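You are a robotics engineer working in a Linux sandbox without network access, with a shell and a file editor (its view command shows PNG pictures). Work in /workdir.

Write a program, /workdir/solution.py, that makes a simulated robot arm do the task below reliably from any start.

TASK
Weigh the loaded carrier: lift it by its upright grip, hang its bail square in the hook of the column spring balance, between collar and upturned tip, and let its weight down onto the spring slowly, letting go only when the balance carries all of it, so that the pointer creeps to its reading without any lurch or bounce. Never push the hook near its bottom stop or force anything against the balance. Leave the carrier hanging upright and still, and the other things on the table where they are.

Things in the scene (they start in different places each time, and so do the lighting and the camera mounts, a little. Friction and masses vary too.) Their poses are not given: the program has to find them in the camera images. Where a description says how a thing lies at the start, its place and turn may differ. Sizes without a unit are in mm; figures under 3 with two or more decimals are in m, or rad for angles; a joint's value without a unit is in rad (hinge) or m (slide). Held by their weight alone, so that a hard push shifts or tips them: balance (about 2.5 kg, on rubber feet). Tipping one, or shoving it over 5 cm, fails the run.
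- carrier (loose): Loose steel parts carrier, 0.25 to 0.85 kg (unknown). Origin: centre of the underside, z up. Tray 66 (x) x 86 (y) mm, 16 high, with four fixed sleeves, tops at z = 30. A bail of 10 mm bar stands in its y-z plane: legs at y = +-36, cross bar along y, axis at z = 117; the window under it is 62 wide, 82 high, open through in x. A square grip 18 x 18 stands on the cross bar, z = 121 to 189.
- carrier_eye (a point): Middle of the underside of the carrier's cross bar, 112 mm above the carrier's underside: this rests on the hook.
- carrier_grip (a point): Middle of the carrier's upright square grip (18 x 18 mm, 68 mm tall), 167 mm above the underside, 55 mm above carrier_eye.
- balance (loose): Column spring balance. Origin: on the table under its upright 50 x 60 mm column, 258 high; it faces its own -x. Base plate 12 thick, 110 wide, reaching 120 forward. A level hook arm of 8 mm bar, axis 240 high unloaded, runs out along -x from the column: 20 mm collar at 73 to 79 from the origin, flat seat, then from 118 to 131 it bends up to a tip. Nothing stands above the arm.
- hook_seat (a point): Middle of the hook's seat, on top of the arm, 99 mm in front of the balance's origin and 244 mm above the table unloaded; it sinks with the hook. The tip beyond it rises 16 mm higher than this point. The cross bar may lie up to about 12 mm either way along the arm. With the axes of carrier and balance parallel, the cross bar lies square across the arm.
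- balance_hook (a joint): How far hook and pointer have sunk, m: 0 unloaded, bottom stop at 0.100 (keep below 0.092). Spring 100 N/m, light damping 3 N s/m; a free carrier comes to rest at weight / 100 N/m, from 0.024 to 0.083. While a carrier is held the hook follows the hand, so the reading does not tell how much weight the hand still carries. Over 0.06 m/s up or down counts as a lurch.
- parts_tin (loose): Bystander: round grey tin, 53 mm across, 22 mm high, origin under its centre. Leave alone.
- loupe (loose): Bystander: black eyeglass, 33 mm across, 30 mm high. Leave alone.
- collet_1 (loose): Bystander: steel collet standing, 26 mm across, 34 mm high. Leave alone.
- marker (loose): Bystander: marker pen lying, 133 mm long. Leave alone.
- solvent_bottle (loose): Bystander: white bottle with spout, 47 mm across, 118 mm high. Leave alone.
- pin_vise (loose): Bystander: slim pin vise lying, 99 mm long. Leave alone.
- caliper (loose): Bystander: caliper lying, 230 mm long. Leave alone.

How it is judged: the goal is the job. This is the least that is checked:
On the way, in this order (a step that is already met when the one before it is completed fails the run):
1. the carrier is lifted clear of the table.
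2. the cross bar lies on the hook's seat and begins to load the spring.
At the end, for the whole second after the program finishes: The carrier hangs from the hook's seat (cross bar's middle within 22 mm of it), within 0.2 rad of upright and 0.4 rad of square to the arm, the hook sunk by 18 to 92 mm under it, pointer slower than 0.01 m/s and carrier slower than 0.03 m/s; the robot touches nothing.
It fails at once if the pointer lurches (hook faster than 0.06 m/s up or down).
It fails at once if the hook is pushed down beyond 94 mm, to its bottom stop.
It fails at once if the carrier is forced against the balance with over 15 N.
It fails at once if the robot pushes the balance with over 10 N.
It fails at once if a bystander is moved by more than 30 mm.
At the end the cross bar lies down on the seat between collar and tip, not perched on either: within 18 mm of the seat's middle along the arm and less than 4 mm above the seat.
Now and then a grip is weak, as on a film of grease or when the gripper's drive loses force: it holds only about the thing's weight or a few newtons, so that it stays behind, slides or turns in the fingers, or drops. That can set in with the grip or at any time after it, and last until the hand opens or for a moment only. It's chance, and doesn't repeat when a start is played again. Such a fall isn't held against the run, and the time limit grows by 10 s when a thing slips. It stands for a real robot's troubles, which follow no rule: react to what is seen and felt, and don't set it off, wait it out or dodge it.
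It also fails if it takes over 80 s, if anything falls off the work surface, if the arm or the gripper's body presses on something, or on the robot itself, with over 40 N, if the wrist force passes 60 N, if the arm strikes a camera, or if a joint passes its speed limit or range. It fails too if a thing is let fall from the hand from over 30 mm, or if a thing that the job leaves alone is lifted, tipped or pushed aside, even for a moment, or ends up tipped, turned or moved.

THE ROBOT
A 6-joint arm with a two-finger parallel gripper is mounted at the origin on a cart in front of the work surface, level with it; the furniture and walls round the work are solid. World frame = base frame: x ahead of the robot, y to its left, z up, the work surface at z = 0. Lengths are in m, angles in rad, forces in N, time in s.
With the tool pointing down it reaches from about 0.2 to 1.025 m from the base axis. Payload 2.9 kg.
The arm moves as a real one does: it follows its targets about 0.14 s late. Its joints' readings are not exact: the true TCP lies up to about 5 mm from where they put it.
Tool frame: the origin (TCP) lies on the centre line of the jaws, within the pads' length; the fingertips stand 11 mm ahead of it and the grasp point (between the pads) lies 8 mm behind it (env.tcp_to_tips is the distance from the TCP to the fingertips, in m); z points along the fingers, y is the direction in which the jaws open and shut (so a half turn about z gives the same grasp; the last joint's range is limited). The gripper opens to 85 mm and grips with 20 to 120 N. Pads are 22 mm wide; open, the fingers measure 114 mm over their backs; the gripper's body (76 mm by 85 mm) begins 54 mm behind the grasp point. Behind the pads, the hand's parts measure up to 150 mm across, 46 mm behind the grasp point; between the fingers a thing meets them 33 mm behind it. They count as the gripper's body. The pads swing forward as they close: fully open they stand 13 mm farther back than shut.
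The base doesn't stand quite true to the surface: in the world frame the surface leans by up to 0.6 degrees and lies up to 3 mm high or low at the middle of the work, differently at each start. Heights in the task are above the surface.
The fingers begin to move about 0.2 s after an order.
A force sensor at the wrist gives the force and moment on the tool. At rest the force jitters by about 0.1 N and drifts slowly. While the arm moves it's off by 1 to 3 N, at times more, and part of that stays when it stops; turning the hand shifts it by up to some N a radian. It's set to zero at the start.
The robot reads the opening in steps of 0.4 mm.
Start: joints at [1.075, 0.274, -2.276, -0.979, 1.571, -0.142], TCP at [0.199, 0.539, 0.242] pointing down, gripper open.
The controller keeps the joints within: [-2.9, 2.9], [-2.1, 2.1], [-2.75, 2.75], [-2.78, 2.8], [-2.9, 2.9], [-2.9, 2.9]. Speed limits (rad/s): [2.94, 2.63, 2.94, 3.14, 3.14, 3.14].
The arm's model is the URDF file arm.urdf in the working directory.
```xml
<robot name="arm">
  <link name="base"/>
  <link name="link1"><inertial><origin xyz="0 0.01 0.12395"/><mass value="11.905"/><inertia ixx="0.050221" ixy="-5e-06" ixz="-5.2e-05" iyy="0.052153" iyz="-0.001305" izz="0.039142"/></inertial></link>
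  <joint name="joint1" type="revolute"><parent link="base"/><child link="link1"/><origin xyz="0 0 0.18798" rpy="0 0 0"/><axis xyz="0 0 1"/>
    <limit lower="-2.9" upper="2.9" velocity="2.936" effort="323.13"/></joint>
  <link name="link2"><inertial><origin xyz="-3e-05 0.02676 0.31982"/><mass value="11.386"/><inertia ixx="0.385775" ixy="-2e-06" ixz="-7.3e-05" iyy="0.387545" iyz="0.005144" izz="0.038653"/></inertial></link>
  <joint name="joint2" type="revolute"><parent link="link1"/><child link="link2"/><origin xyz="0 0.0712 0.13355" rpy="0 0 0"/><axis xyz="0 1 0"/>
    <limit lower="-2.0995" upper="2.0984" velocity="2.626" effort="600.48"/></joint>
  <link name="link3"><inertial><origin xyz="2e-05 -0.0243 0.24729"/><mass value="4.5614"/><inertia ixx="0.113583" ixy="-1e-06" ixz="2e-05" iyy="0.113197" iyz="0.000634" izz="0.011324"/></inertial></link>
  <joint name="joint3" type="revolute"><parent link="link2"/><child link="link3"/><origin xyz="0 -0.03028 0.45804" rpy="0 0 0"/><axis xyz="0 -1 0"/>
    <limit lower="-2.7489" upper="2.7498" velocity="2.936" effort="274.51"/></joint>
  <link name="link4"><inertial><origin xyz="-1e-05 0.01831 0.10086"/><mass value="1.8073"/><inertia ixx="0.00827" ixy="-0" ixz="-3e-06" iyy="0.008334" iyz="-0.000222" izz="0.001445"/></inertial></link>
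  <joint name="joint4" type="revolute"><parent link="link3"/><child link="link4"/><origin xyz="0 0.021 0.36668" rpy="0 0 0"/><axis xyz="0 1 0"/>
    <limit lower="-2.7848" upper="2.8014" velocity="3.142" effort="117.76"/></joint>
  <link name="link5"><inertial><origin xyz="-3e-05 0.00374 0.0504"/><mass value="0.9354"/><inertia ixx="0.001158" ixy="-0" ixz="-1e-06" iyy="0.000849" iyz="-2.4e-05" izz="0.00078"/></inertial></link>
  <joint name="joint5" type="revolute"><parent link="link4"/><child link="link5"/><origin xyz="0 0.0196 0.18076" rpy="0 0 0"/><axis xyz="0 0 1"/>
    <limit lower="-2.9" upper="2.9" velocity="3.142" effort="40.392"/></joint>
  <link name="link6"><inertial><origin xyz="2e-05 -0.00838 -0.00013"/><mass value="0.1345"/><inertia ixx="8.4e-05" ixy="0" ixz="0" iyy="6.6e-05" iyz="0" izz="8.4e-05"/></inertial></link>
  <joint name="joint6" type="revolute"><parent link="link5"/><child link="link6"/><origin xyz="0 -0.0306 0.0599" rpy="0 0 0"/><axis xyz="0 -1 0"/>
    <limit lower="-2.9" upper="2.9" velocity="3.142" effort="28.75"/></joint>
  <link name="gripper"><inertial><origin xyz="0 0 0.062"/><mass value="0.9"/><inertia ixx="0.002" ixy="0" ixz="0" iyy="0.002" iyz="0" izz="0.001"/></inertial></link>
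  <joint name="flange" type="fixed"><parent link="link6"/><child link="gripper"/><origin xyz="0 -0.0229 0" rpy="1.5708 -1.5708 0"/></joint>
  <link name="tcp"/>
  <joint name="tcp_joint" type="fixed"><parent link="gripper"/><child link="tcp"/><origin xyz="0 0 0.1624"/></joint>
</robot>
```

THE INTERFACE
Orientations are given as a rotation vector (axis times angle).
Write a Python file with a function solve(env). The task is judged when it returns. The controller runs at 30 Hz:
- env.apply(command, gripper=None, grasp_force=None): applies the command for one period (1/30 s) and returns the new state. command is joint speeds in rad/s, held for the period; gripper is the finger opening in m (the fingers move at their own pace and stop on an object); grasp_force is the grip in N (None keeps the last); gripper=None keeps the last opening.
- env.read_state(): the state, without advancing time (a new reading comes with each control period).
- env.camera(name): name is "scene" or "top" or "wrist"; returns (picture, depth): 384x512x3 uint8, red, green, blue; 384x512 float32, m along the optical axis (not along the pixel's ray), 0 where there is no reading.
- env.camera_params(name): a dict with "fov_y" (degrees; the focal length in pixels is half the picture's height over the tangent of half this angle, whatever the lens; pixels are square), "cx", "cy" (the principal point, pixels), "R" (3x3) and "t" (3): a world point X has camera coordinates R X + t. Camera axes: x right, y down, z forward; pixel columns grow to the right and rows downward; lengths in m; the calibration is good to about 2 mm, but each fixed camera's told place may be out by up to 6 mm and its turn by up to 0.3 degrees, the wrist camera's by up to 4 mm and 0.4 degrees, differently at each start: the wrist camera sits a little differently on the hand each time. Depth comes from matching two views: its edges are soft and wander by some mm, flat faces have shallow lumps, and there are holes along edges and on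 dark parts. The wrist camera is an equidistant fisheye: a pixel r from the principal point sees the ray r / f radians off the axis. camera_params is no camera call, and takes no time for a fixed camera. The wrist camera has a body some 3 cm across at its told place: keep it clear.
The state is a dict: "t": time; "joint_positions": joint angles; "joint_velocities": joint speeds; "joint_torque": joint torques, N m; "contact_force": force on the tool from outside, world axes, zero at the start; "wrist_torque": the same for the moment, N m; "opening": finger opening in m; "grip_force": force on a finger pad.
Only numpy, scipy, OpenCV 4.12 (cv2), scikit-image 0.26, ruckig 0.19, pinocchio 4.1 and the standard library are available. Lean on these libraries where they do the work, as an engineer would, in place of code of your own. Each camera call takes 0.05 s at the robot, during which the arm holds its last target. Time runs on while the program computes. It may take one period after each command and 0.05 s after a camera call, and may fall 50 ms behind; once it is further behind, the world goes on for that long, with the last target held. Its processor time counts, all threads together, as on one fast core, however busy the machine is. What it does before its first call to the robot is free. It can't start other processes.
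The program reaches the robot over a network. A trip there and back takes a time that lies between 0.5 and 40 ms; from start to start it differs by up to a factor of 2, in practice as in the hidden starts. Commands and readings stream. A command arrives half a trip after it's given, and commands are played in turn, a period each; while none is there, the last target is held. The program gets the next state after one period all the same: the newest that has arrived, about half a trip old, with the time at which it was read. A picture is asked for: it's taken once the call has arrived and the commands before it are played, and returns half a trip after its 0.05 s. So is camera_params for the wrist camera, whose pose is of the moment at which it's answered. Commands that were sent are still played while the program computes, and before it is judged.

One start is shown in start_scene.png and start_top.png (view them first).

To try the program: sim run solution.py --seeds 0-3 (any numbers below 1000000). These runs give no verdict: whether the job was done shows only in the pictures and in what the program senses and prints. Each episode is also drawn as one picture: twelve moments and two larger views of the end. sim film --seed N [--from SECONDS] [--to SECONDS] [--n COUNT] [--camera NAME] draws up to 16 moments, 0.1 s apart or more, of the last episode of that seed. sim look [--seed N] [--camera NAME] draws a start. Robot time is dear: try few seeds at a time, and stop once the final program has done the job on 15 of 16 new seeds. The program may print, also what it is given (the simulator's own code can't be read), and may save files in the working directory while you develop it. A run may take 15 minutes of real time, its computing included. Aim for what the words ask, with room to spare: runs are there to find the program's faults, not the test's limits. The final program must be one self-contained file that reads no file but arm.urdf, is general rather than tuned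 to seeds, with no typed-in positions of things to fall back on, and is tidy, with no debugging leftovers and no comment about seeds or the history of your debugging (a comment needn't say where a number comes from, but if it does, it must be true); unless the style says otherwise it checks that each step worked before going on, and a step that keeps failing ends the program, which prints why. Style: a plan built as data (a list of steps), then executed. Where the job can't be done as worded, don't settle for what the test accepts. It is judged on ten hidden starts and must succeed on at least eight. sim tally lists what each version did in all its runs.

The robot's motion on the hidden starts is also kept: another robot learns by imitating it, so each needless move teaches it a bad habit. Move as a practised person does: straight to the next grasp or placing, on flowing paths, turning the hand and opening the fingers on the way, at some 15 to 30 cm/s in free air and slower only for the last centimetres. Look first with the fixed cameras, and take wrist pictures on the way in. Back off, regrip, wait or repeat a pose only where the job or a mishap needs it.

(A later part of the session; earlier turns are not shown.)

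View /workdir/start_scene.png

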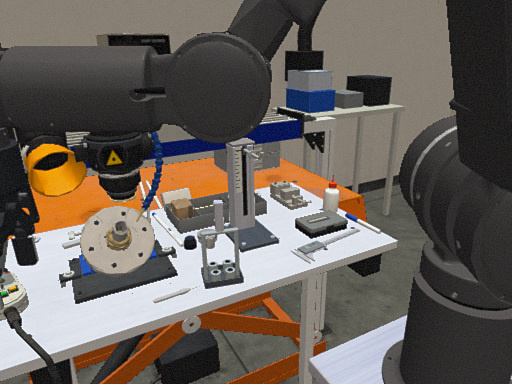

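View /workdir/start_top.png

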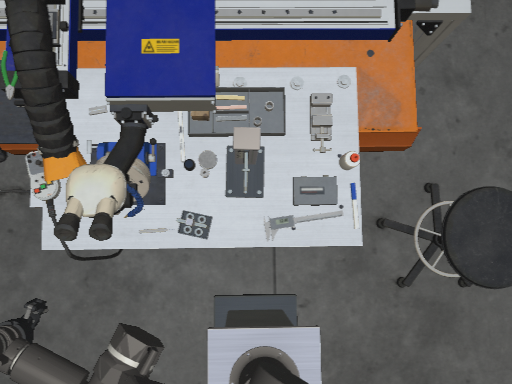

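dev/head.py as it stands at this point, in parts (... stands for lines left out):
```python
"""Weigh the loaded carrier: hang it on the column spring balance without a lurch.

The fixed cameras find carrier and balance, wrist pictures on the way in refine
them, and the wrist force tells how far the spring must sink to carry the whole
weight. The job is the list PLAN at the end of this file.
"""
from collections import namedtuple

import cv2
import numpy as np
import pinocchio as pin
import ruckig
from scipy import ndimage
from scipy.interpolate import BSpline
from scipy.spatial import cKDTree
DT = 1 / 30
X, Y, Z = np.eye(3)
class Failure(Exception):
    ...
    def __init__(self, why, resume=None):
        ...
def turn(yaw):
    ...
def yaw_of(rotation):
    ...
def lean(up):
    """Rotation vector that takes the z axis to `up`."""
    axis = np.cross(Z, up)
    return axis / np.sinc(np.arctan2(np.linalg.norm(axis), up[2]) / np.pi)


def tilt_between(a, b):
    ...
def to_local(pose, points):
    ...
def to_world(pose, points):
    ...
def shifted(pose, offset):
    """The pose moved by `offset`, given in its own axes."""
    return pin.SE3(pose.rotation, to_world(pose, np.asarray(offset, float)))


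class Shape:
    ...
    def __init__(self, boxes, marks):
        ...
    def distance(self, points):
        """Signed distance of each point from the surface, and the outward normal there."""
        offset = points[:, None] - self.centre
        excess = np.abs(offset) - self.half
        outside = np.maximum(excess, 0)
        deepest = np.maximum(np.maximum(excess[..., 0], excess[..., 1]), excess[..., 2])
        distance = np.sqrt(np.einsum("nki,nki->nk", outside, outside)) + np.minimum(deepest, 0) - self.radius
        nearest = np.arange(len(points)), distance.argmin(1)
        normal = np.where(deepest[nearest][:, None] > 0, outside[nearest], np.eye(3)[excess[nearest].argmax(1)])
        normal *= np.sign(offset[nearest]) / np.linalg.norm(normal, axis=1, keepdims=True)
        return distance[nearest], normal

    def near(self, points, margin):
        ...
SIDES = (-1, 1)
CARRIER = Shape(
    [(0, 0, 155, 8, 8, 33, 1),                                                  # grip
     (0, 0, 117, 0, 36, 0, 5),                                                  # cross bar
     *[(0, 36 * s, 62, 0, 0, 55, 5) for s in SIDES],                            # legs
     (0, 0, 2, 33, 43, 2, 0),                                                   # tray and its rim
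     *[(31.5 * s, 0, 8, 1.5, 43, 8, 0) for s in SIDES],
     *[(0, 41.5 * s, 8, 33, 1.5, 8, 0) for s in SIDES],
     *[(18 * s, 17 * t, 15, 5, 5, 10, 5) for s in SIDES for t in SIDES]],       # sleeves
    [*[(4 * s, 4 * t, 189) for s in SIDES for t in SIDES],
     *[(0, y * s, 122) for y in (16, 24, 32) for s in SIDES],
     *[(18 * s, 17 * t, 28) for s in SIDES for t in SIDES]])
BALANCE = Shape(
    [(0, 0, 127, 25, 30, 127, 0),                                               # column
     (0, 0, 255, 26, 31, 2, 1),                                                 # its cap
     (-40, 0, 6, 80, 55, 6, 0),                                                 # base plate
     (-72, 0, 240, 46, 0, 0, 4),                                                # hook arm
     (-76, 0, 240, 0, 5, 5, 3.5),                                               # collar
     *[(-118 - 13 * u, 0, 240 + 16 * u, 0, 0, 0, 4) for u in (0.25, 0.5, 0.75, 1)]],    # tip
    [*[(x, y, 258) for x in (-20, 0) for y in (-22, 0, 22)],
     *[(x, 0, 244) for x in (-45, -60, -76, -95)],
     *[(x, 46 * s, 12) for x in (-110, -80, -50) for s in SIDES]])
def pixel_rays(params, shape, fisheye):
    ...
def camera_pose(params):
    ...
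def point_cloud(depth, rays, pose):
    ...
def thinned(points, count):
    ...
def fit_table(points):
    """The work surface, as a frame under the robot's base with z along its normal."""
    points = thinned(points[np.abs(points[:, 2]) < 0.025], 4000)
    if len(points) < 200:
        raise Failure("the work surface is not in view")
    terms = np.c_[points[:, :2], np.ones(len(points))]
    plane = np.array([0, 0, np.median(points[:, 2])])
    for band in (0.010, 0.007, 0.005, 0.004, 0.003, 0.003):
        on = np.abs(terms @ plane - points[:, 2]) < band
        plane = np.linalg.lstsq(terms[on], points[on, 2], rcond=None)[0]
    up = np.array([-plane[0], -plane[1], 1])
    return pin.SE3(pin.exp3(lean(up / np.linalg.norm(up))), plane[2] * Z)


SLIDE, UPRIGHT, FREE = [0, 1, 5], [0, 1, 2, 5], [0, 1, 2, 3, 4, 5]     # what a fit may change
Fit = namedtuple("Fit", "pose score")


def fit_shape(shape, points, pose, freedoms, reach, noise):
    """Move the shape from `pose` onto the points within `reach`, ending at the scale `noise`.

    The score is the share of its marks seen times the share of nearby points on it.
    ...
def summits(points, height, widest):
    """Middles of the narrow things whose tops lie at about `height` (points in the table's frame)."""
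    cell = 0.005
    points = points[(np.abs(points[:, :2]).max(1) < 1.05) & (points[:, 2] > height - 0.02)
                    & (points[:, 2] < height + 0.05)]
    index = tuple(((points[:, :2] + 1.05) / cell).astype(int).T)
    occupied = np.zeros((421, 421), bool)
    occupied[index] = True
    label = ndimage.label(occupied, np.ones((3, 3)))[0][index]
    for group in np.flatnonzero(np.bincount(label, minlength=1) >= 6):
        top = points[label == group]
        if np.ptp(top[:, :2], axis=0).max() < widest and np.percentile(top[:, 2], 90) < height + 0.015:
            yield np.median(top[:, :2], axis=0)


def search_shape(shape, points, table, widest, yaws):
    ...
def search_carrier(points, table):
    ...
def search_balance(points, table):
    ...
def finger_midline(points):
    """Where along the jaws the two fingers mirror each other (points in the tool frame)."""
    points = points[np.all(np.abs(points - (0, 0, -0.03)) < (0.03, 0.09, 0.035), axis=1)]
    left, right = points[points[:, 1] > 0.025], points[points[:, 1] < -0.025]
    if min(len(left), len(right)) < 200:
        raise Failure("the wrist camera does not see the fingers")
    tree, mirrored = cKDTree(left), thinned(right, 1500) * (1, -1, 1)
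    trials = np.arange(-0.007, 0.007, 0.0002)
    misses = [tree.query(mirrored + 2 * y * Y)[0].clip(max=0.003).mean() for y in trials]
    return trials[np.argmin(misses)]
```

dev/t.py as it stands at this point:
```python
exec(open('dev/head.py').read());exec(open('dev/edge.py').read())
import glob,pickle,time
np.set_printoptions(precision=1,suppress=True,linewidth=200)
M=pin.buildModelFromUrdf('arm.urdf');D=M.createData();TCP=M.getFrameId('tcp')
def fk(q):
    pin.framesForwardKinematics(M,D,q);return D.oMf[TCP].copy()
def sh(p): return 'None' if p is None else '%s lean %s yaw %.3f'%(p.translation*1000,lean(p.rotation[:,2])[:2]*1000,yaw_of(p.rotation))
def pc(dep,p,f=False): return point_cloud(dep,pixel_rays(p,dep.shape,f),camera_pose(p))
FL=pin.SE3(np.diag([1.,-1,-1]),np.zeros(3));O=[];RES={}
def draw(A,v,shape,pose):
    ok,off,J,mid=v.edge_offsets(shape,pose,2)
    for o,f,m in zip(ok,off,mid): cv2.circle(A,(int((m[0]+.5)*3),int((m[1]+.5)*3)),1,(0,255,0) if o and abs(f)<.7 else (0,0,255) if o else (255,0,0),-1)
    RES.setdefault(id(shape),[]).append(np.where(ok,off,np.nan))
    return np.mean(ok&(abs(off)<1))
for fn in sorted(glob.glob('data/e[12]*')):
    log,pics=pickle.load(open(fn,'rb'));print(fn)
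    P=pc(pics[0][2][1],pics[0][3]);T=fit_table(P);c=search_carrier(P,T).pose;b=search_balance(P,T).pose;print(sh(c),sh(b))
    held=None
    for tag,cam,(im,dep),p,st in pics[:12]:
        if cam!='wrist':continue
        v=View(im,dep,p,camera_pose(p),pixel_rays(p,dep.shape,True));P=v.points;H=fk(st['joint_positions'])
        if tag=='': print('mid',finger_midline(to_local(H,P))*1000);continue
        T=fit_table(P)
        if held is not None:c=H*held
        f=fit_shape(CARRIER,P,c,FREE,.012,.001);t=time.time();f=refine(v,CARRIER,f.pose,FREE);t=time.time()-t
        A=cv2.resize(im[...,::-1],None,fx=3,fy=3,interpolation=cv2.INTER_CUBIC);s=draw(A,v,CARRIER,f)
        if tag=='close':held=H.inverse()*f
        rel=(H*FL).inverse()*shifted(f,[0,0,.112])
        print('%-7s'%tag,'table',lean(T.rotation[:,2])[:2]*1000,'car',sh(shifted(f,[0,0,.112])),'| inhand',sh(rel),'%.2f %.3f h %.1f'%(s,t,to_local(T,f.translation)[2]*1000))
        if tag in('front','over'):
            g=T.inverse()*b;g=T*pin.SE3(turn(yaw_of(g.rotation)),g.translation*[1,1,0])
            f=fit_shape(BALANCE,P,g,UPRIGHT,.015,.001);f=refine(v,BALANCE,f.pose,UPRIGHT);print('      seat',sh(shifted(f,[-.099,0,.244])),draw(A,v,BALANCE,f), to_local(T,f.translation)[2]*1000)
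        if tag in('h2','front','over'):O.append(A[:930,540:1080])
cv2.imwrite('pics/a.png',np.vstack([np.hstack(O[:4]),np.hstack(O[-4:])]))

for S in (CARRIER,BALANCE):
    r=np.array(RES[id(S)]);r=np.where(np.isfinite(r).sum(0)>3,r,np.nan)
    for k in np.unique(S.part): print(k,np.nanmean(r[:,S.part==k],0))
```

```bash
cd /workdir; cat > solution.py <<'E'
"""Weigh the loaded carrier: hang it on the column spring balance without a lurch.

The fixed cameras find carrier and balance, wrist pictures on the way in refine
them, and the wrist force tells how far the spring must sink to carry the whole
weight. The job is the list PLAN at the end of this file.
"""
from collections import Counter, namedtuple

import cv2
import numpy as np
import pinocchio as pin
import ruckig
from scipy import ndimage
from scipy.interpolate import BSpline
from scipy.spatial import cKDTree

DT = 1 / 30
X, Y, Z = np.eye(3)
SIDES = (-1, 1)

# The things, from their descriptions
EYE = np.array([0, 0, 0.112])           # underside of the cross bar, on the carrier
SEAT = np.array([-0.099, 0, 0.244])     # middle of the unloaded seat, on the balance
SPRING = 100.0                          # N/m
SINK_RANGE = (0.023, 0.085)             # where a free carrier can come to rest

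# How the job is done
GRASP_HEIGHT = 0.157                    # TCP above the carrier's underside
LOOK_HEIGHT = 0.230                     # the same, for the picture before the grasp
TAKE_UP = 0.003                         # rise while the fingers close
OPENING = 0.045
GRIP_FORCE = 50.0
BEFORE_TIP = np.array([-0.078, 0, 0.032])   # eye from seat: in front of the tip and above it
OVER_SEAT = np.array([0, 0, 0.022])
TRAVEL_SPEED = 0.28
NEAR_SPEED = 0.08
LOOK_SPEED = 0.04
LOWER_SPEED = 0.022
TURN_RATE = 1.7
CLEARANCE = 0.03
GOOD_FIT = 0.5
TRIES = 4


class Failure(Exception):
    """A step did not work. `resume` names the step to go on from, if there is a remedy."""

    def __init__(self, why, resume=None):
        super().__init__(why)
        self.resume = resume


# ---------------------------------------------------------------- geometry

def turn(yaw):
    return pin.exp3(yaw * Z)


def yaw_of(rotation):
    return np.arctan2(rotation[1, 0], rotation[0, 0])


def lean(up):
    """Rotation vector that takes the z axis to `up`."""
    axis = np.cross(Z, up)
    return axis / np.sinc(np.arctan2(np.linalg.norm(axis), up[2]) / np.pi)


def up_of(pose):
    return pose.rotation[:, 2].copy()


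def tilt_between(a, b):
    return np.arccos(np.clip(up_of(a) @ up_of(b), -1, 1))


def to_local(pose, points):
    return (points - pose.translation) @ pose.rotation


def to_world(pose, points):
    return points @ pose.rotation.T + pose.translation


def shifted(pose, offset):
    """The pose moved by `offset`, given in its own axes."""
    return pin.SE3(pose.rotation, to_world(pose, offset))


def stood_on(table, pose):
    """The pose set upright on the table, with its place and turn kept."""
    local = table.inverse() * pose
    return table * pin.SE3(turn(yaw_of(local.rotation)), local.translation * (1, 1, 0))


HALF_TURN = pin.SE3(turn(np.pi), np.zeros(3))


# ------------------------------------------------------------------ shapes

def edge(start, end, radius=0):
    """Outline samples (point, tangent, radius) along a sharp edge, or both flanks of a round bar."""
    start, end = np.array(start, float), np.array(end, float)
    length = np.linalg.norm(end - start)
    return [(*point, *(end - start) * side / length, radius)
            for point in np.linspace(start, end, int(length / 3) + 2) for side in (SIDES if radius else (1,))]


def ring(centre, radius):
    return [(*(centre + radius * turn(a)[:, 0]), *turn(a)[:, 1], 0) for a in np.arange(16) * np.pi / 8]


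def rectangle(half_x, half_y, z):
    return [sample for s in SIDES for sample in
            edge((s * half_x, 3 - half_y, z), (s * half_x, half_y - 3, z))
            + edge((3 - half_x, s * half_y, z), (half_x - 3, s * half_y, z))]


class Shape:
    """A rigid thing as the cameras see it, given in mm.

    boxes: rounded boxes (centre, half size, radius) whose union it is;
    marks: points on its upper faces, which a depth picture of it must show;
    outline: lists of samples on the edges that show in a colour picture.
    """

    def __init__(self, boxes, marks, outline):
        boxes = np.array(boxes) / 1000
        self.centre, self.half, self.radius = boxes[:, :3], boxes[:, 3:6], boxes[:, 6]
        extent = self.half + self.radius[:, None]
        self.low, self.high = (self.centre - extent).min(0), (self.centre + extent).max(0)
        self.marks = np.array(marks) / 1000
        outline = np.vstack(outline)
        self.edge_point, self.edge_tangent = outline[:, :3] / 1000, outline[:, 3:6]
        self.edge_radius = outline[:, 6:] / 1000

    def distance(self, points):
        """Signed distance of each point from the surface, and the outward normal there."""
        offset = points[:, None] - self.centre
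        excess = np.abs(offset) - self.half
        outside = np.maximum(excess, 0)
        deepest = np.maximum(np.maximum(excess[..., 0], excess[..., 1]), excess[..., 2])
        distance = np.sqrt(np.einsum("nki,nki->nk", outside, outside)) + np.minimum(deepest, 0) - self.radius
        nearest = np.arange(len(points)), distance.argmin(1)
        normal = np.where(deepest[nearest][:, None] > 0, outside[nearest], np.eye(3)[excess[nearest].argmax(1)])
        normal *= np.sign(offset[nearest]) / np.linalg.norm(normal, axis=1, keepdims=True)
        return distance[nearest], normal

    def near(self, points, margin):
        inside = (points > self.low - margin) & (points < self.high + margin)
        return inside[:, 0] & inside[:, 1] & inside[:, 2]


SLEEVES = [(18 * s, 17 * t) for s in SIDES for t in SIDES]
CARRIER = Shape(
    boxes=[(0, 0, 155, 8, 8, 33, 1),                                            # grip
           (0, 0, 117, 0, 36, 0, 5),                                            # cross bar
           *[(0, 36 * s, 62, 0, 0, 55, 5) for s in SIDES],                      # legs
           (0, 0, 2, 33, 43, 2, 0),                                             # tray and its rim
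           *[(31.5 * s, 0, 8, 1.5, 43, 8, 0) for s in SIDES],
           *[(0, 41.5 * s, 8, 33, 1.5, 8, 0) for s in SIDES],
           *[(x, y, 15, 7, 7, 12, 3) for x, y in SLEEVES]],
    marks=[*[(4 * s, 4 * t, 189) for s in SIDES for t in SIDES],
           *[(0, y * s, 122) for y in (16, 24, 32) for s in SIDES],
           *[(x, y, 28) for x, y in SLEEVES]],
    outline=[rectangle(8.6, 8.6, 188.6),
             *[edge((0, 13 * s, 117), (0, 34 * s, 117), 5) for s in SIDES],
             *[edge((0, 36 * s, 45), (0, 36 * s, 108), 5) for s in SIDES],
             *[edge((-30, 43 * s, 16), (30, 43 * s, 16)) for s in SIDES],
             *[ring((x, y, 30), 11) for x, y in SLEEVES]])
BALANCE = Shape(
    boxes=[(0, 0, 127, 25, 30, 127, 0),                                         # column
           (0, 0, 255, 26, 31, 2, 1),                                           # its cap
           (-45, 0, 6, 75, 55, 6, 0),                                           # base plate
           (-72, 0, 240, 46, 0, 0, 4),                                          # hook arm
           (-76, 0, 240, 0, 5, 5, 3.5),                                         # collar
           *[(-118 - 13 * u, 0, 240 + 16 * u, 0, 0, 0, 4) for u in (0.25, 0.5, 0.75, 1)]],  # tip
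    marks=[*[(x, y, 258) for x in (-20, 0) for y in (-22, 0, 22)],
           *[(x, 0, 244) for x in (-45, -60, -76, -95)],
           *[(x, 46 * s, 12) for x in (-110, -80, -50) for s in SIDES]],
    outline=[rectangle(27, 32, 256),
             edge((-36, 0, 240), (-68, 0, 240), 3.6),
             edge((-84, 0, 240), (-116, 0, 240), 3.6),
             edge((-121, 0, 243.7), (-131, 0, 256), 3.6),
             edge((-120, -50, 12), (-120, 50, 12)),
             *[edge((-115, 55 * s, 12), (-40, 55 * s, 12)) for s in SIDES]])

# Spheres (centre, radius) that cover the hand and the carrier, and points along the hook, for path planning
HAND_SPHERES = np.array([
    *[(0, 25 * s, 10, 22) for s in SIDES], *[(0, 48 * s, 54, 28) for s in SIDES],   # fingers
    (0, 0, 95, 50), (0, 0, 150, 48), (0, 0, 215, 55),                               # body and wrist
    (79, 0, 132, 24)]) / 1000                                                       # camera
CARRIER_SPHERES = np.array([
    *[(0, 36 * s, z, 8) for s in SIDES for z in range(33, 120, 14)],
    *[(15 * s, 24 * t, 14, 28) for s in SIDES for t in SIDES]]) / 1000
HOOK_POINTS = np.array([*[(x, 0, 240) for x in range(-118, -25, 8)], (-127, 0, 246), (-134, 0, 258)]) / 1000


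# -------------------------------------------------------------- perception

SLIDE, FREE = [0, 1, 5], [0, 1, 2, 3, 4, 5]     # the parts of a pose that a fit may change
Fit = namedtuple("Fit", "pose score")


class Lens:
    def __init__(self, params, fisheye, shape=(384, 512)):
        self.fisheye = fisheye
        self.focal = shape[0] / 2 / np.tan(np.radians(params["fov_y"]) / 2)
        self.centre = np.array([params["cx"], params["cy"]])
        plane = (np.dstack(np.indices(shape)[::-1]) - self.centre) / self.focal
        if fisheye:
            angle = np.linalg.norm(plane, axis=2, keepdims=True) + 1e-9
            plane *= np.tan(angle) / angle
        self.rays = np.dstack([plane, np.ones(shape)]).reshape(-1, 3)

    def pixels(self, points):
        """Where points given in camera axes appear."""
        plane = points[..., :2] / points[..., 2:]
        if self.fisheye:
            slope = np.linalg.norm(plane, axis=-1, keepdims=True) + 1e-9
            plane *= np.arctan(slope) / slope
        return (self.centre + self.focal * plane).astype(np.float32)


def camera_pose(params):
    return pin.SE3(np.array(params["R"], float), np.array(params["t"], float)).inverse()


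class View:
    """One picture, and its points in the world without those that hang between two surfaces."""

    def __init__(self, image, depth, lens, pose):
        self.image = cv2.GaussianBlur(image.astype(np.float32), (0, 0), 0.6)
        self.depth, self.lens, self.pose = depth, lens, pose
        square = np.ones((3, 3), np.uint8)
        spread = cv2.dilate(depth, square) - cv2.erode(np.where(depth > 0, depth, np.inf), square)
        keep = np.flatnonzero((depth > 0) & (spread < 0.06 * depth))
        self.points = to_world(pose, lens.rays.take(keep, axis=0) * depth.take(keep)[:, None])

    def edge_offsets(self, shape, pose, reach):
        """How far, in pixels, the picture's edges lie off the outline, and how a move changes that."""
        to_camera = self.pose.inverse() * pose
        sight = shape.edge_point - to_camera.inverse().translation
        pixel = np.linalg.norm(sight, axis=1, keepdims=True) / self.lens.focal
        normal = np.cross(sight, shape.edge_tangent)
        normal /= np.linalg.norm(normal, axis=1, keepdims=True)
        point = shape.edge_point + shape.edge_radius * normal
        steps = np.arange(-reach - 0.5, reach + 0.6, 0.5)
        across = to_world(to_camera, point[:, None] + (pixel * steps)[..., None] * normal[:, None])
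        pixels = self.lens.pixels(across)
        profile = cv2.remap(self.image, pixels, None, cv2.INTER_LINEAR, borderMode=cv2.BORDER_REPLICATE)
        contrast = np.linalg.norm(profile[:, 2:] - profile[:, :-2], axis=2)
        peak = contrast.argmax(1)
        inner = peak.clip(1, contrast.shape[1] - 2)
        before, top, after = (contrast[np.arange(len(peak)), inner + k] for k in (-1, 0, 1))
        offset = steps[inner + 1] + 0.25 * (before - after) / np.minimum(before - 2 * top + after, -1e-6)
        middle = len(steps) // 2
        depth = cv2.remap(self.depth, pixels[:, middle, None], None, cv2.INTER_NEAREST, borderValue=-1)[:, 0]
        in_sight = (depth == 0) | (depth > across[:, middle, 2] - 0.012)
        found = in_sight & (peak == inner) & (top > 12)
        return offset[found], (np.c_[normal, np.cross(point, normal)] / pixel)[found]


def thinned(points, count):
    return points[::len(points) // count + 1]


def fit_table(points):
    """The work surface, as a frame under the robot's base with z along its normal."""
    points = thinned(points, 20000)
    points = thinned(points[np.abs(points[:, 2]) < 0.025], 4000)
    if len(points) < 200:
        raise Failure("the work surface is not in view")
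    terms = np.c_[points[:, :2], np.ones(len(points))]
    plane = np.array([0, 0, np.median(points[:, 2])])
    for band in (0.010, 0.007, 0.005, 0.004, 0.003, 0.003):
        on = np.abs(terms @ plane - points[:, 2]) < band
        plane = np.linalg.lstsq(terms[on], points[on, 2], rcond=None)[0]
    up = np.array([-plane[0], -plane[1], 1])
    return pin.SE3(pin.exp3(lean(up / np.linalg.norm(up))), plane[2] * Z)


def robust_step(pose, slope, residual, weight, scales, freedoms):
    """One Gauss-Newton step of the pose, with residuals well over the scales discounted."""
    slope, step = slope[:, freedoms], np.zeros(6)
    for scale in scales:
        weighted = slope.T * weight / (1 + ((residual - slope @ step[freedoms]) / scale) ** 2)
        step[freedoms] = np.linalg.solve(weighted @ slope + 100 * np.eye(len(freedoms)), weighted @ residual)
    return pose * pin.SE3(pin.exp3(step[3:]), step[:3])


def surface_offsets(shape, points, pose):
    """How far, in mm, the points lie off the surface, and how a move changes that."""
    local = to_local(pose, points)
    distance, normal = shape.distance(local)
    return 1000 * distance, 1000 * np.c_[normal, np.cross(local, normal)]


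def fit_points(shape, points, pose, freedoms, noise):
    """Move the shape from a rough pose onto the depth points. `noise` is theirs, in mm."""
    points = thinned(points[shape.near(to_local(pose, points), 0.015)], 500)
    if len(points) < 60:
        return pose
    for scale in np.geomspace(8, noise, 8):
        residual, slope = surface_offsets(shape, points, pose)
        pose = robust_step(pose, slope, residual, 1 / (1 + (residual / scale) ** 2), [scale], freedoms)
    return pose


def fit_edges(shape, view, points, pose, freedoms):
    """Sharpen a pose on the colour picture's edges; the depth points hold its distance."""
    points = thinned(points[shape.near(to_local(pose, points), 0.004)], 300)
    for reach in (5, 4, 3, 2.5, 2):
        edges, edge_slope = view.edge_offsets(shape, pose, reach)
        depths, depth_slope = surface_offsets(shape, points, pose)
        weight = np.r_[np.ones(len(edges)), np.full(len(depths), 0.1)]
        pose = robust_step(pose, np.r_[edge_slope, depth_slope], np.r_[edges, depths], weight,
                           reach / np.array([2, 3, 4]), freedoms)
    return pose


def scored(shape, points, pose, noise):
    """The share of the marks that are seen, times the share of the points in its bounds that lie on it."""
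    local = to_local(pose, points)
    local = thinned(local[shape.near(local, 0.005)], 4000)
    body = thinned(local[(local[:, 2] > 0.04) & (local[:, 2] < 0.135)], 300)
    if len(body) < 5:
        return Fit(pose, 0.0)
    seen = cKDTree(local, balanced_tree=False).query(shape.marks)[0] < (5 + 2 * noise) / 1000
    return Fit(pose, seen.mean() * np.mean(np.abs(shape.distance(body)[0]) < 3 * noise / 1000))


def best_guess(shape, points, guesses):
    """The pose among the guesses whose marks lie closest to the points."""
    tree = cKDTree(thinned(points, 6000), balanced_tree=False)
    marks = np.array([to_world(guess, shape.marks) for guess in guesses])
    return guesses[tree.query(marks, distance_upper_bound=0.015)[0].clip(max=0.015).mean(1).argmin()]


def summits(points, height, widest):
    """Middles of the narrow things whose tops lie at about `height` (points in the table's frame)."""
    extent, cell = 1.05, 0.005
    points = points[(np.abs(points[:, :2]).max(1) < extent) & (points[:, 2] > height - 0.02)
                    & (points[:, 2] < height + 0.05)]
    index = tuple(((points[:, :2] + extent) / cell).astype(int).T)
    occupied = np.zeros([int(2 * extent / cell) + 1] * 2, bool)
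    occupied[index] = True
    label = ndimage.label(occupied, np.ones((3, 3)))[0][index]
    for group in np.flatnonzero(np.bincount(label, minlength=1) >= 6):
        top = points[label == group]
        if np.ptp(top[:, :2], axis=0).max() < widest and np.percentile(top[:, 2], 90) < height + 0.02:
            yield np.median(top[:, :2], axis=0)


def search(shape, view, widest):
    """The best fit of a shape that stands on the table, anywhere in the view."""
    best, table = Fit(None, 0.0), fit_table(view.points)
    level = to_local(table, view.points)
    for middle in summits(level, shape.high[2], widest):
        around = view.points[(np.linalg.norm(level[:, :2] - middle, axis=1) < 0.16) & (level[:, 2] > 0.006)]
        guesses = [table * pin.SE3(turn(yaw), np.r_[middle, 0]) for yaw in np.arange(-np.pi, np.pi, 0.06)]
        pose = fit_points(shape, around, best_guess(shape, around, guesses), SLIDE, noise=3)
        fit = scored(shape, around, pose, noise=3)
        if fit.score > best.score:
            best = Fit(fit_edges(shape, view, around, pose, SLIDE), fit.score)
    return best


def finger_midline(points):
    """Where along the jaws the two open fingers mirror each other (points in the hand's frame)."""
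    points = points[np.all(np.abs(points - (0, 0, 0.03)) < (0.03, 0.09, 0.035), axis=1)]
    left, right = points[points[:, 1] > 0.025], points[points[:, 1] < -0.025]
    if min(len(left), len(right)) < 200:
        raise Failure("the wrist camera does not see the fingers")
    tree, mirrored = cKDTree(left), thinned(right, 600) * (1, -1, 1)
    trials = np.arange(-0.007, 0.007, 0.0002)
    misses = [tree.query(mirrored + 2 * y * Y, distance_upper_bound=0.003)[0].clip(max=0.003).mean() for y in trials]
    return trials[np.argmin(misses)]


def obstacle_points(points, voxel=0.01):
    """One point for each well filled voxel that stands high enough to be in the arm's way."""
    points = points[(points[:, 2] > 0.05) & (np.linalg.norm(points, axis=1) < 1.1)]
    index = np.floor(points / voxel).astype(int) + 128
    _, first, count = np.unique(np.ravel_multi_index(index.T, (256, 256, 256)), return_index=True, return_counts=True)
    return (index[first[count >= 4]] - 127.5) * voxel


# ------------------------------------------------------------------ motion
# The hand's frame lies at the TCP, with z up the fingers and x towards the wrist camera, so that it is
# parallel to the frame of a carrier that it holds. Its attitude is the vector (lean x, lean y, yaw).

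TOOL_TO_HAND = pin.SE3(np.diag([1.0, -1, -1]), np.zeros(3))
JOINT_RANGE = np.array([2.9, 2.1, 2.75, 2.78, 2.9, 2.9]) - 0.02
JOINT_SPEED = 2.4
Reading = namedtuple("Reading", "position force")


def rotation_of(attitude):
    return pin.exp3(attitude * (1, 1, 0)) @ turn(attitude[2])


def attitude_of(rotation):
    """The yaw is counted from straight ahead, where the last joint is mid-range."""
    tilt = lean(rotation[:, 2])
    return np.r_[tilt[:2], yaw_of(pin.exp3(-tilt) @ rotation)]


class Path:
    """A smooth curve from the arm's present target, drawn towards the `via` points, to the pose `goal`."""

    TURN_SHARE = 0.85       # the hand has finished turning after this share of the way

    def __init__(self, arm, via, goal):
        control = np.array([arm.position, *via, goal.translation])
        degree = min(3, len(control) - 1)
        knots = np.r_[[0] * degree, np.linspace(0, 1, len(control) - degree + 1), [1] * degree]
        self.points = BSpline(knots, control, degree)(np.linspace(0, 1, 400))
        self.along = np.r_[0, np.linalg.norm(np.diff(self.points, axis=0), axis=1).cumsum()]
        self.length = max(self.along[-1], 1e-6)
        self.attitude = arm.attitude
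        self.turning = attitude_of(goal.rotation) - arm.attitude

    def at(self, distance):
        u = min(distance / (self.TURN_SHARE * self.length), 1)
        position = np.array([np.interp(distance, self.along, axis) for axis in self.points.T])
        return position, self.attitude + u * u * (3 - 2 * u) * self.turning

    def poses(self, count=25):
        return [pin.SE3(rotation_of(attitude), position)
                for position, attitude in map(self.at, np.linspace(0, self.length, count))]

    def top_speed(self):
        return TURN_RATE * self.TURN_SHARE * self.length / (1.5 * np.linalg.norm(self.turning) + 1e-6)


class Arm:
    def __init__(self, env):
        self.env = env
        self.model = pin.buildModelFromUrdf("arm.urdf")
        self.data, self.tcp = self.model.createData(), self.model.getFrameId("tcp")
        self.state = env.read_state()
        self.joints = np.array(self.state["joint_positions"])
        start = self.hand()
        self.position, self.attitude = start.translation.copy(), attitude_of(start.rotation)
        self.velocity = np.zeros(3)
        self.opening = None
        self.readings = []

    def hand_at(self, joints):
        pin.framesForwardKinematics(self.model, self.data, joints)
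        return self.data.oMf[self.tcp] * TOOL_TO_HAND

    def hand(self):
        return self.hand_at(np.array(self.state["joint_positions"]))

    def target(self):
        return pin.SE3(rotation_of(self.attitude), self.position)

    def skeleton(self):
        """Points along the arm's links as it stands."""
        tip = self.hand().translation
        ends = [frame.translation.copy() for frame in self.data.oMi] + [tip]
        return np.vstack([np.linspace(a, b, 12) for a, b in zip(ends, ends[1:])])

    def solve_joints(self, pose, joints):
        """Joints near the given ones that put the hand at the pose, or None if there are none in range."""
        for _ in range(20):
            hand = self.hand_at(joints)
            error = np.r_[pose.translation - hand.translation, pin.log3(pose.rotation @ hand.rotation.T)]
            if np.abs(error).max() < 1e-6:
                return joints if np.all(np.abs(joints) < JOINT_RANGE) else None
            jacobian = pin.computeFrameJacobian(self.model, self.data, joints, self.tcp, pin.LOCAL_WORLD_ALIGNED)
            joints = joints + np.linalg.solve(jacobian, error)
        return None

    def can_follow(self, path):
        joints = self.joints
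        for pose in path.poses(15):
            joints = self.solve_joints(pose, joints)
            if joints is None:
                return False
        return True

    def step(self, position, attitude):
        """One control period towards the given target."""
        joints = self.solve_joints(pin.SE3(rotation_of(attitude), position), self.joints)
        if joints is None or np.abs(joints - self.joints).max() > JOINT_SPEED * DT:
            raise Failure("the arm cannot follow the path")
        self.state = self.env.apply((joints - self.joints) / DT, gripper=self.opening, grasp_force=GRIP_FORCE)
        self.velocity = (position - self.position) / DT
        self.joints, self.position, self.attitude = joints, position, attitude
        self.readings.append(Reading(self.hand().translation.copy(), np.array(self.state["contact_force"])))

    def coast(self):
        """One period at the present velocity: keeps the arm going between spells of computing."""
        self.step(self.position + self.velocity * DT, self.attitude)

    def wait(self, seconds):
        for _ in range(round(seconds / DT)):
            self.step(self.position, self.attitude)

    def halt(self):
        while (speed := np.linalg.norm(self.velocity)) > 1e-6:
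            self.velocity *= max(1 - 1.5 * DT / speed, 0)
            self.coast()

    def follow(self, path, speed, end_speed=0.0, watch=None, acceleration=0.5):
        """Run along the path; `watch` is called each period, and ends the move by returning True."""
        goal, timing = ruckig.InputParameter(1), ruckig.Trajectory(1)
        goal.current_velocity = [np.linalg.norm(self.velocity)]
        goal.target_position, goal.target_velocity = [path.length], [end_speed]
        goal.max_velocity = [max(min(speed, path.top_speed()), end_speed)]
        goal.max_acceleration, goal.max_jerk = [acceleration], [6 * acceleration]
        ruckig.Ruckig(1).calculate(goal, timing)
        for time in np.arange(DT, timing.duration + (0 if end_speed else DT), DT):
            self.step(*path.at(timing.at_time(min(time, timing.duration))[0][0]))
            if watch and watch():
                return self.halt()

    def force(self, periods=3):
        return np.mean([reading.force for reading in self.readings[-periods:]], axis=0)

    def wrist_picture(self):
        """Picture, depth and the hand's pose at the moment at which they were taken."""
        before = self.state
        image, depth = self.env.camera("wrist")
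        after = self.state = self.env.read_state()
        share = np.clip(1 - 0.05 / max(after["t"] - before["t"], 0.05), 0, 1)
        joints = (1 - share) * np.array(before["joint_positions"]) + share * np.array(after["joint_positions"])
        return image, depth, self.hand_at(joints)


# ----------------------------------------------------------------- the job

class Job:
    """What is known about the scene, and the steps that the plan is made of."""

    def __init__(self, env):
        self.env, self.arm = env, Arm(env)
        self.wrist_lens = self.wrist_mount = None
        self.obstacles = None
        self.table = self.balance = None
        self.carrier = None     # where it stands, or stood before it was lifted
        self.held = None        # its pose in the hand
        self.empty_force = None
        self.sink = None

    # Looking

    def fixed_view(self, name):
        params = self.env.camera_params(name)
        return View(*self.env.camera(name), Lens(params, fisheye=False), camera_pose(params))

    def wrist_view(self):
        image, depth, hand = self.arm.wrist_picture()
        view = View(image, depth, self.wrist_lens, hand * self.wrist_mount)
        self.arm.coast()
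        return view, hand

    def track(self, shape, view, guesses):
        """Fit a shape in a wrist view from one or more guesses, while the arm goes on."""
        points = view.points[shape.near(to_local(guesses[0], view.points), 0.06 if guesses[1:] else 0.025)]
        if len(points) < 100:
            return Fit(guesses[0], 0.0)
        pose = best_guess(shape, points, guesses) if guesses[1:] else guesses[0]
        self.arm.coast()
        pose = fit_points(shape, points, pose, FREE, noise=1.5)
        self.arm.coast()
        fit = scored(shape, points, fit_edges(shape, view, points, pose, FREE), noise=1.5)
        self.arm.coast()
        return fit

    def check_hold(self, view, hand):
        """See how the carrier sits in the hand, and that it has not slid or turned there."""
        expected = hand * self.held
        slid = [shifted(expected, -drop * Z) for drop in np.arange(0, 0.045, 0.005)]
        fit = self.track(CARRIER, view, slid)
        if fit.score < GOOD_FIT:
            raise Failure("the carrier is not seen in the hand", "put_back")
        moved = np.linalg.norm(to_world(fit.pose, EYE) - to_world(expected, EYE))
        self.held = hand.inverse() * fit.pose
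        if moved > 0.006 or tilt_between(fit.pose, expected) > 0.07:
            raise Failure(f"the carrier has slipped {moved * 1000:.0f} mm in the fingers", "put_back")

    def look_at_hook(self):
        """Measure the hook and the carrier in one picture, so that the camera's errors cancel."""
        view, hand = self.wrist_view()
        self.table = fit_table(view.points)
        self.check_hold(view, hand)
        fit = self.track(BALANCE, view, [stood_on(self.table, self.balance)])
        if fit.score < 0.25 or tilt_between(fit.pose, self.table) > 0.05:
            raise Failure("the hook is not seen where it should be", "put_back")
        upright = stood_on(self.table, fit.pose).rotation
        self.balance = pin.SE3(upright, to_world(fit.pose, SEAT) - upright @ SEAT)

    # Planning and feeling

    def hand_for_eye(self, offset):
        """The hand's pose that holds the carrier square to the hook, its eye at `offset` from the seat."""
        return shifted(self.balance, SEAT + offset - EYE) * self.held.inverse()

    def best_path(self, paths, spheres):
        """The shortest of the paths, turning included, that keeps the spheres clear of the scene."""
        def clearance(path):
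            centres = np.array([to_world(pose, spheres[:, :3]) for pose in path.poses()[1:]])
            return (self.obstacles.query(centres, distance_upper_bound=0.1)[0] - spheres[:, 3]).clip(max=CLEARANCE)

        def cost(path, gaps):
            final_yaw = path.attitude[2] + path.turning[2]
            turning = abs(path.turning[2]) + abs(final_yaw - yaw_of(self.balance.rotation))
            return path.length + 0.05 * turning + 40 * (CLEARANCE - gaps.min(1)).mean() + 10 * (CLEARANCE - gaps.min())

        for path, gaps in sorted(((path, clearance(path)) for path in paths), key=lambda pair: cost(*pair)):
            if gaps.min() > 0 and self.arm.can_follow(path):
                return path
        raise Failure("there is no free path")

    def watch_contact(self, limit, resume=None):
        """A watch that fails when the wrist force departs from its present value, or the carrier is lost."""
        reference = self.arm.force(10)

        def watch():
            self.check_fingers()
            if np.linalg.norm(self.arm.force() - reference) > limit:
                raise Failure("the hand has met something", resume)
        return watch

    def check_fingers(self):
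        if self.held is not None and self.arm.state["opening"] < 0.012:
            raise Failure("the carrier has dropped out of the fingers", "find_again")

    # Steps

    def survey(self):
        """Find carrier, balance and obstacles with the fixed cameras; centre the wrist camera on the fingers."""
        views = [self.fixed_view("top"), self.fixed_view("scene")]
        self.table = fit_table(views[0].points)
        self.carrier = self.find("carrier", CARRIER, views, 0.05)
        self.balance = self.find("balance", BALANCE, views, 0.2)

        points = obstacle_points(np.vstack([view.points for view in views]))
        own = cKDTree(self.arm.skeleton()).query(points)[0] < 0.2
        points = points[~own & ~CARRIER.near(to_local(self.carrier, points), 0.025)]
        self.obstacles = cKDTree(np.vstack([points, to_world(self.balance, HOOK_POINTS)]))

        params = self.env.camera_params("wrist")
        image, depth, hand = self.arm.wrist_picture()
        self.wrist_lens = Lens(params, fisheye=True)
        self.wrist_mount = hand.inverse() * camera_pose(params)
        self.wrist_mount.translation -= finger_midline(View(image, depth, self.wrist_lens, self.wrist_mount).points) * Y
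        self.arm.wait(DT)

    @staticmethod
    def find(name, shape, views, widest):
        for view in views:
            fit = search(shape, view, widest)
            if fit.score > GOOD_FIT:
                return fit.pose
        raise Failure(f"the {name} is not seen standing on the table")

    def reach(self):
        """Swing round whatever is in the way to just above the grip, jaws along the cross bar."""
        self.arm.opening = OPENING
        over = to_world(self.carrier, (LOOK_HEIGHT + 0.05) * Z)
        middle = np.r_[(self.arm.position + over)[:2] / 2, max(over[2] - 0.01, self.arm.position[2])]
        aside = np.cross(Z, over - self.arm.position)
        paths = [Path(self.arm, [middle + bend * aside, over], shifted(carrier, LOOK_HEIGHT * Z))
                 for carrier in (self.carrier, self.carrier * HALF_TURN) for bend in np.arange(-0.6, 0.61, 0.1)]
        self.arm.follow(self.best_path(paths, HAND_SPHERES), TRAVEL_SPEED, LOOK_SPEED, self.watch_contact(12))

    def descend(self):
        """Aim with a wrist picture and slide the open fingers down round the grip."""
        view, hand = self.wrist_view()
        self.table = fit_table(view.points)
        fit = self.track(CARRIER, view, [self.carrier])
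        if fit.score < GOOD_FIT:
            raise Failure("the carrier is not under the hand", "find_again")
        self.carrier = fit.pose if fit.pose.rotation[:, 0] @ hand.rotation[:, 0] > 0 else fit.pose * HALF_TURN
        grasp = shifted(self.carrier, (GRASP_HEIGHT - TAKE_UP) * Z)
        rise = max(to_local(grasp, self.arm.position)[2], 0.004)
        via = [self.arm.position - 0.15 * rise * Z, to_world(grasp, 0.7 * rise * Z), to_world(grasp, 0.4 * rise * Z)]
        self.arm.follow(Path(self.arm, via, grasp), NEAR_SPEED, watch=self.watch_contact(8, "find_again"),
                        acceleration=0.15)
        self.arm.wait(0.2)
        self.empty_force = self.arm.force(60)

    def grip(self):
        """Close, rising a little: joints stick when they reverse, which would press the carrier on the table."""
        self.arm.opening = 0.0
        self.arm.follow(Path(self.arm, [], shifted(self.arm.target(), TAKE_UP * Z)), LOOK_SPEED)
        widths = []
        while len(widths) < 45:
            self.arm.wait(DT)
            widths.append(self.arm.state["opening"])
            if len(widths) >= 4 and widths[-1] < 0.024 and np.ptp(widths[-4:]) < 0.001:
                break
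        if not 0.015 < widths[-1] < 0.021:
            raise Failure("the fingers have not closed on the grip", "find_again")
        self.held = self.arm.hand().inverse() * self.carrier

    def lift(self):
        """Lift straight off the table, and see that the carrier comes along."""
        goal = shifted(self.arm.target(), 0.022 * Z)
        self.arm.follow(Path(self.arm, [], goal), NEAR_SPEED, LOOK_SPEED, self.check_fingers, acceleration=0.25)
        self.check_hold(*self.wrist_view())

    def carry(self):
        """Rise and turn to the front of the hook, arriving along its arm."""
        goal = self.hand_for_eye(BEFORE_TIP)
        above = self.arm.position + 0.6 * (goal.translation - self.arm.position) * Z
        paths = [Path(self.arm, [above, goal.translation - swing * self.balance.rotation[:, 0]], goal)
                 for swing in (0.03, 0.06, 0.09)]
        load = np.c_[to_world(self.held, CARRIER_SPHERES[:, :3]), CARRIER_SPHERES[:, 3]]
        path = self.best_path(paths, np.vstack([HAND_SPHERES, load]))
        self.arm.follow(path, TRAVEL_SPEED, LOOK_SPEED, self.watch_contact(12, "put_back"), acceleration=0.4)

    def thread(self):
        """Pass the bail over the tip and curve down towards the seat."""
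        self.look_at_hook()
        via = [self.arm.position + 0.2 * self.arm.velocity,
               *(self.hand_for_eye(np.array([x, 0, BEFORE_TIP[2]])).translation for x in (-0.04, -0.015, 0))]
        self.arm.follow(Path(self.arm, via, self.hand_for_eye(OVER_SEAT)), NEAR_SPEED, LOWER_SPEED,
                        self.watch_contact(6, "put_back"), acceleration=0.2)

    def lower(self):
        """Sink in one steady move, as a reversal makes the arm jump, until the spring has the whole weight."""
        arm, first = self.arm, len(self.arm.readings)
        self.look_at_hook()
        near = self.hand_for_eye(0.004 * Z)
        arm.follow(Path(arm, [arm.position - 0.003 * Z, to_world(near, 0.005 * Z)], near), LOWER_SPEED, LOWER_SPEED,
                   self.check_fingers)
        touch, down = self.hand_for_eye(np.zeros(3)).translation.copy(), -up_of(self.balance)
        while True:
            # The sensor's error while moving averages out, so weigh with all the recent readings.
            position, force = map(np.array, zip(*arm.readings[first:][-60:]))
            sunk = np.maximum((position - touch) @ down, 0)
            weight = np.mean(self.empty_force[2] - force[:, 2] + SPRING * sunk)
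            self.sink = np.clip(weight / SPRING, *SINK_RANGE)
            remaining = self.sink - (arm.position - touch) @ down
            pressing = arm.force(5) - self.empty_force
            if remaining < 0.0002 or pressing[2] > 1.0:
                break
            self.check_fingers()
            if np.linalg.norm(pressing[:2]) > 7:
                raise Failure("the carrier binds on the balance", "put_back")
            speed = min(LOWER_SPEED, np.sqrt(0.08 * remaining), np.linalg.norm(arm.velocity) + 0.002)
            arm.step(arm.position + speed * DT * down, arm.attitude)
        arm.wait(0.3)
        if self.empty_force[2] - arm.force(5)[2] > 1.5:
            raise Failure("the hook has not taken the weight", "put_back")

    def let_go(self):
        """Ease the squeeze off, so that the pads brake what little settling is left, then open."""
        arm = self.arm
        arm.opening, creep, slack = arm.state["opening"] - 0.0002, 4e-5, False
        while arm.opening < 0.026:
            squeeze = arm.state["grip_force"]
            slack = slack or squeeze < 0.5 or arm.opening > 0.019
            if slack:
                creep = min(creep * 1.15, 0.004 if squeeze > 0.01 else 0.03)
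            arm.opening += DT * np.clip(6e-5 * squeeze, creep, max(creep, 0.0012))
            arm.wait(DT)
        arm.opening = OPENING
        arm.wait(0.1)
        if arm.state["opening"] < 0.02:
            raise Failure("the fingers have not opened")
        self.carrier, self.held = arm.hand() * self.held, None

    def withdraw(self):
        """Rise clear of the grip, and see that the carrier hangs on the seat."""
        self.arm.follow(Path(self.arm, [], shifted(self.arm.target(), 0.075 * Z)), 0.15)
        self.arm.wait(0.2)
        view, _ = self.wrist_view()
        fit = self.track(CARRIER, view, [shifted(self.carrier, dz * Z) for dz in (0, -0.01, 0.01)])
        eye = to_local(self.balance, to_world(fit.pose, EYE)) - SEAT
        if fit.score < GOOD_FIT or np.abs(eye[:2]).max() > 0.015 or tilt_between(fit.pose, self.balance) > 0.2:
            raise Failure("the carrier does not hang upright on the seat")
        print(f"The carrier hangs on the balance, which reads {-eye[2] * SPRING:.1f} N.")

    # Remedies

    def put_back(self):
        """Stand the carrier where it came from and open the fingers, ready for a fresh grip."""
        arm = self.arm
        hover = shifted(self.carrier, 0.008 * Z) * self.held.inverse()
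        eye = to_local(self.balance, to_world(arm.target() * self.held, EYE)) - SEAT
        if eye[0] > -0.05 and abs(eye[1]) < 0.03:
            if eye[2] < BEFORE_TIP[2]:
                clear = self.hand_for_eye(np.r_[eye[:2], BEFORE_TIP[2]])
                arm.follow(Path(arm, [], clear), LOWER_SPEED, watch=self.check_fingers, acceleration=0.02)
            arm.follow(Path(arm, [], self.hand_for_eye(BEFORE_TIP)), NEAR_SPEED, watch=self.check_fingers)
        height = to_local(hover, arm.position)[2]
        if height > 0.04:
            back = arm.position - 0.04 * self.balance.rotation[:, 0] * (height > 0.12)
            arm.follow(Path(arm, [back, to_world(hover, 0.6 * height * Z)], hover), 0.2, 0.02,
                       lambda: self.check_fingers() or self.rests_on_table(), acceleration=0.3)
        if not self.rests_on_table():
            arm.follow(Path(arm, [], shifted(hover, -0.011 * Z)), 0.02,
                       watch=lambda: self.check_fingers() or self.rests_on_table())
        arm.opening, self.held = OPENING, None
        arm.wait(0.5)
        arm.follow(Path(arm, [], shifted(self.carrier, (LOOK_HEIGHT - 0.02) * Z)), 0.15)
        arm.wait(0.1)

    def rests_on_table(self):
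        return self.arm.force(2)[2] - self.empty_force[2] > 2.0

    def find_again(self):
        """Open, get clear of the grip and look for the carrier wherever it has come to stand."""
        arm = self.arm
        arm.opening, self.held = OPENING, None
        arm.wait(0.5)
        rise = LOOK_HEIGHT + 0.03 - to_local(self.table, arm.position)[2]
        if rise > 0:
            arm.follow(Path(arm, [], shifted(arm.target(), rise * Z)), 0.15)
            arm.wait(0.2)
        views = [self.wrist_view()[0], self.fixed_view("scene"), self.fixed_view("top")]
        self.carrier = self.find("carrier", CARRIER, views, 0.05)


PLAN = ["survey", "reach", "descend", "grip", "lift", "carry", "thread", "lower", "let_go", "withdraw"]
REJOIN = {"put_back": "descend", "find_again": "reach"}     # where the plan goes on after each remedy


def solve(env):
    job, failures = Job(env), Counter()
    steps = list(PLAN)
    while steps:
        step = steps.pop(0)
        try:
            getattr(job, step)()
        except Failure as failure:
            job.arm.halt()
            failures[step] += 1
            if failure.resume is None or failures[step] >= TRIES:
                print(f"Stopped at step '{step}': {failure}.")
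                return
            print(f"Step '{step}': {failure}; going on with '{failure.resume}'.")
            steps = [failure.resume] + PLAN[PLAN.index(REJOIN[failure.resume]):]
E
cat > dev/wrap.py <<'E'
import pickle, os, time
exec(compile(open('solution.py').read(),'solution.py','exec'))
if os.path.exists('dev/patch.py'): exec(open('dev/patch.py').read())
_solve=solve
np.set_printoptions(precision=1,suppress=True,linewidth=200)
class Spy:
    def __init__(s,env): s.env=env;s.log=[];s.pics=[];s.tag='';s.job=None
    def __getattr__(s,k): return getattr(s.env,k)
    def apply(s,c,**k):
        st=s.env.apply(c,**k);s.log.append((s.tag,st,np.array(c),k));return st
    def camera(s,n):
        r=s.env.camera(n);s.pics.append((s.tag,n,r,None if n=='wrist' else s.env.camera_params(n),s.env.read_state()));return r
def sh(p): return '%s lean %s yaw %.3f'%(p.translation*1000,lean(p.rotation[:,2])[:2]*1000,yaw_of(p.rotation))
def solve(env):
    spy=Spy(env);notes=[]
    def tag(n):
        f=getattr(Job,n)
        def g(j):
            spy.tag=n;spy.job=j;notes.append('%.2f %s'%(env.read_state()['t'],n));f(j)
        setattr(Job,n,g)
    for n in PLAN+list(REJOIN): tag(n)
    tr=Job.track
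    def track(j,shape,view,gs):
        f=tr(j,shape,view,gs);pt=EYE if shape is CARRIER else SEAT
        notes.append((shape is CARRIER,f.score,shifted(gs[0],pt).inverse()*shifted(f.pose,pt),j.table.inverse()*shifted(f.pose,pt)));return f
    Job.track=track
    try: _solve(spy)
    finally:
        for n in notes: print(n if isinstance(n,str) else '      %s %.2f d %s | %s'%('CAR' if n[0] else 'BAL',n[1],sh(n[2]),sh(n[3])))
    j=spy.job;print('end %.1f'%env.read_state()['t']);ev={}
    if spy.tag=='withdraw':
        ps=[j.arm.wrist_picture()+(env.read_state()['t'],) for i in range(12)];R=[];pose=j.carrier
        for im,dep,h,t in ps:
            v=View(im,dep,j.wrist_lens,h*j.wrist_mount);P=v.points[CARRIER.near(to_local(pose,v.points),.03)]
            if not R: pose=fit_points(CARRIER,P,best_guess(CARRIER,P,[shifted(pose,d*Z) for d in (0,-.01,.01)]),FREE,1.5)
            pose=fit_edges(CARRIER,v,P,fit_edges(CARRIER,v,P,pose,FREE),FREE);l=shifted(j.balance,SEAT).inverse()*shifted(pose,EYE);R.append(np.r_[l.translation,attitude_of(l.rotation)]*1000)
        R=np.array(R);print('HANG mean',R.mean(0),'amp',np.ptp(R,axis=0)/2)
        L=[l[1] for l in spy.log if l[0]=='let_go'];F=np.array([s['contact_force'] for s in L])
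        print('sink %.1f residual N %.2f'%(j.sink*1000,F[-12:,2].mean()-F[5:20,2].mean()));ev=dict(R=R,sink=j.sink,empty=j.empty_force)
    pickle.dump((spy.log,spy.pics,ev,j.wrist_mount.homogeneous),open('data/r_%d.pkl'%os.getpid(),'wb'));print('saved',os.getpid())
E
cat > dev/t.py <<'E'
exec(open('solution.py').read())
import glob,pickle,time
np.set_printoptions(precision=1,suppress=True,linewidth=200)
def sh(p): return 'None' if p is None else '%s lean %s yaw %.3f'%(p.translation*1000,lean(p.rotation[:,2])[:2]*1000,yaw_of(p.rotation))
for fn in sorted(glob.glob('data/cap*')):
    d=pickle.load(open(fn,'rb'));print(fn)
    for c in('top','scene'):
        t=time.time();v=View(*d[c][0],Lens(d[c][1],False),camera_pose(d[c][1]));a=search(CARRIER,v,.05);b=search(BALANCE,v,.2)
        print('  ',c,sh(a.pose),'%.2f |'%a.score,sh(b.pose),'%.2f'%b.score,round(time.time()-t,2))
E
OMP_NUM_THREADS=1 python3 dev/t.py
```

```text
data/cap_0_985.pkl
   top [461.7  94.9  -4.3] lean [-1.4 -7.7] yaw -0.713 0.77 | [637.2  10.   -2.8] lean [-1.4 -7.7] yaw 0.117 0.63 0.48
   scene [465.  101.9  -3.6] lean [  0.  -10.1] yaw -0.698 0.92 | [637.7  15.1  -1.8] lean [  0.  -10.1] yaw 0.068 0.88 0.39
data/cap_1_987.pkl
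   top [461.3 183.9  -3.1] lean [3.  9.3] yaw -2.856 0.72 | [615.9   5.7  -5.1] lean [3.  9.3] yaw 0.067 0.68 0.25
   scene [470.8 174.6  -5.5] lean [0.5 6.3] yaw -2.865 0.91 | [613.5  -7.7  -6.5] lean [0.5 6.3] yaw 0.168 0.40 0.32
data/cap_2_984.pkl
   top [479.2 186.7   4.6] lean [ 6.  -5.9] yaw 2.618 0.58 | [629.   -6.3   4.3] lean [ 6.  -5.9] yaw -0.167 0.70 0.32
   scene [474.7 189.1  -6.1] lean [ 9.8 -3.7] yaw 2.615 0.85 | [608.9  -0.2  -7.5] lean [ 9.8 -3.7] yaw -0.192 0.35 0.21
data/cap_3_979.pkl
   top [484.9 166.2   6. ] lean [ 4.2 -0.6] yaw -2.759 0.72 | [640.4 -10.4   5.3] lean [ 4.2 -0.6] yaw -0.203 0.66 0.36
   scene [479.1 160.6   0.3] lean [7.2 3. ] yaw -2.777 0.90 | [635.4 -16.2  -1.4] lean [7.2 3. ] yaw 2.931 0.24 0.51
data/cap_4_1014.pkl
   top [462.4 159.4  -1.7] lean [-2.2  6.5] yaw 1.373 0.69 | [637.3  -7.1  -2.5] lean [-2.2  6.5] yaw 0.109 0.62 0.42
   scene [463.7 155.9   3.7] lean [-4.7  8.1] yaw -1.754 0.83 | None 0.00 0.17
data/cap_5_1017.pkl
   top [441.1 193.8   5.3] lean [ 6.9 -0.2] yaw -2.588 0.67 | [631.3 -12.5   3.9] lean [ 6.9 -0.2] yaw 0.171 0.75 0.53
   scene [442.7 195.8   0.7] lean [4.5 2.4] yaw 0.545 0.91 | [634.5 -11.5  -0.7] lean [4.5 2.4] yaw 0.100 0.87 0.35
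```

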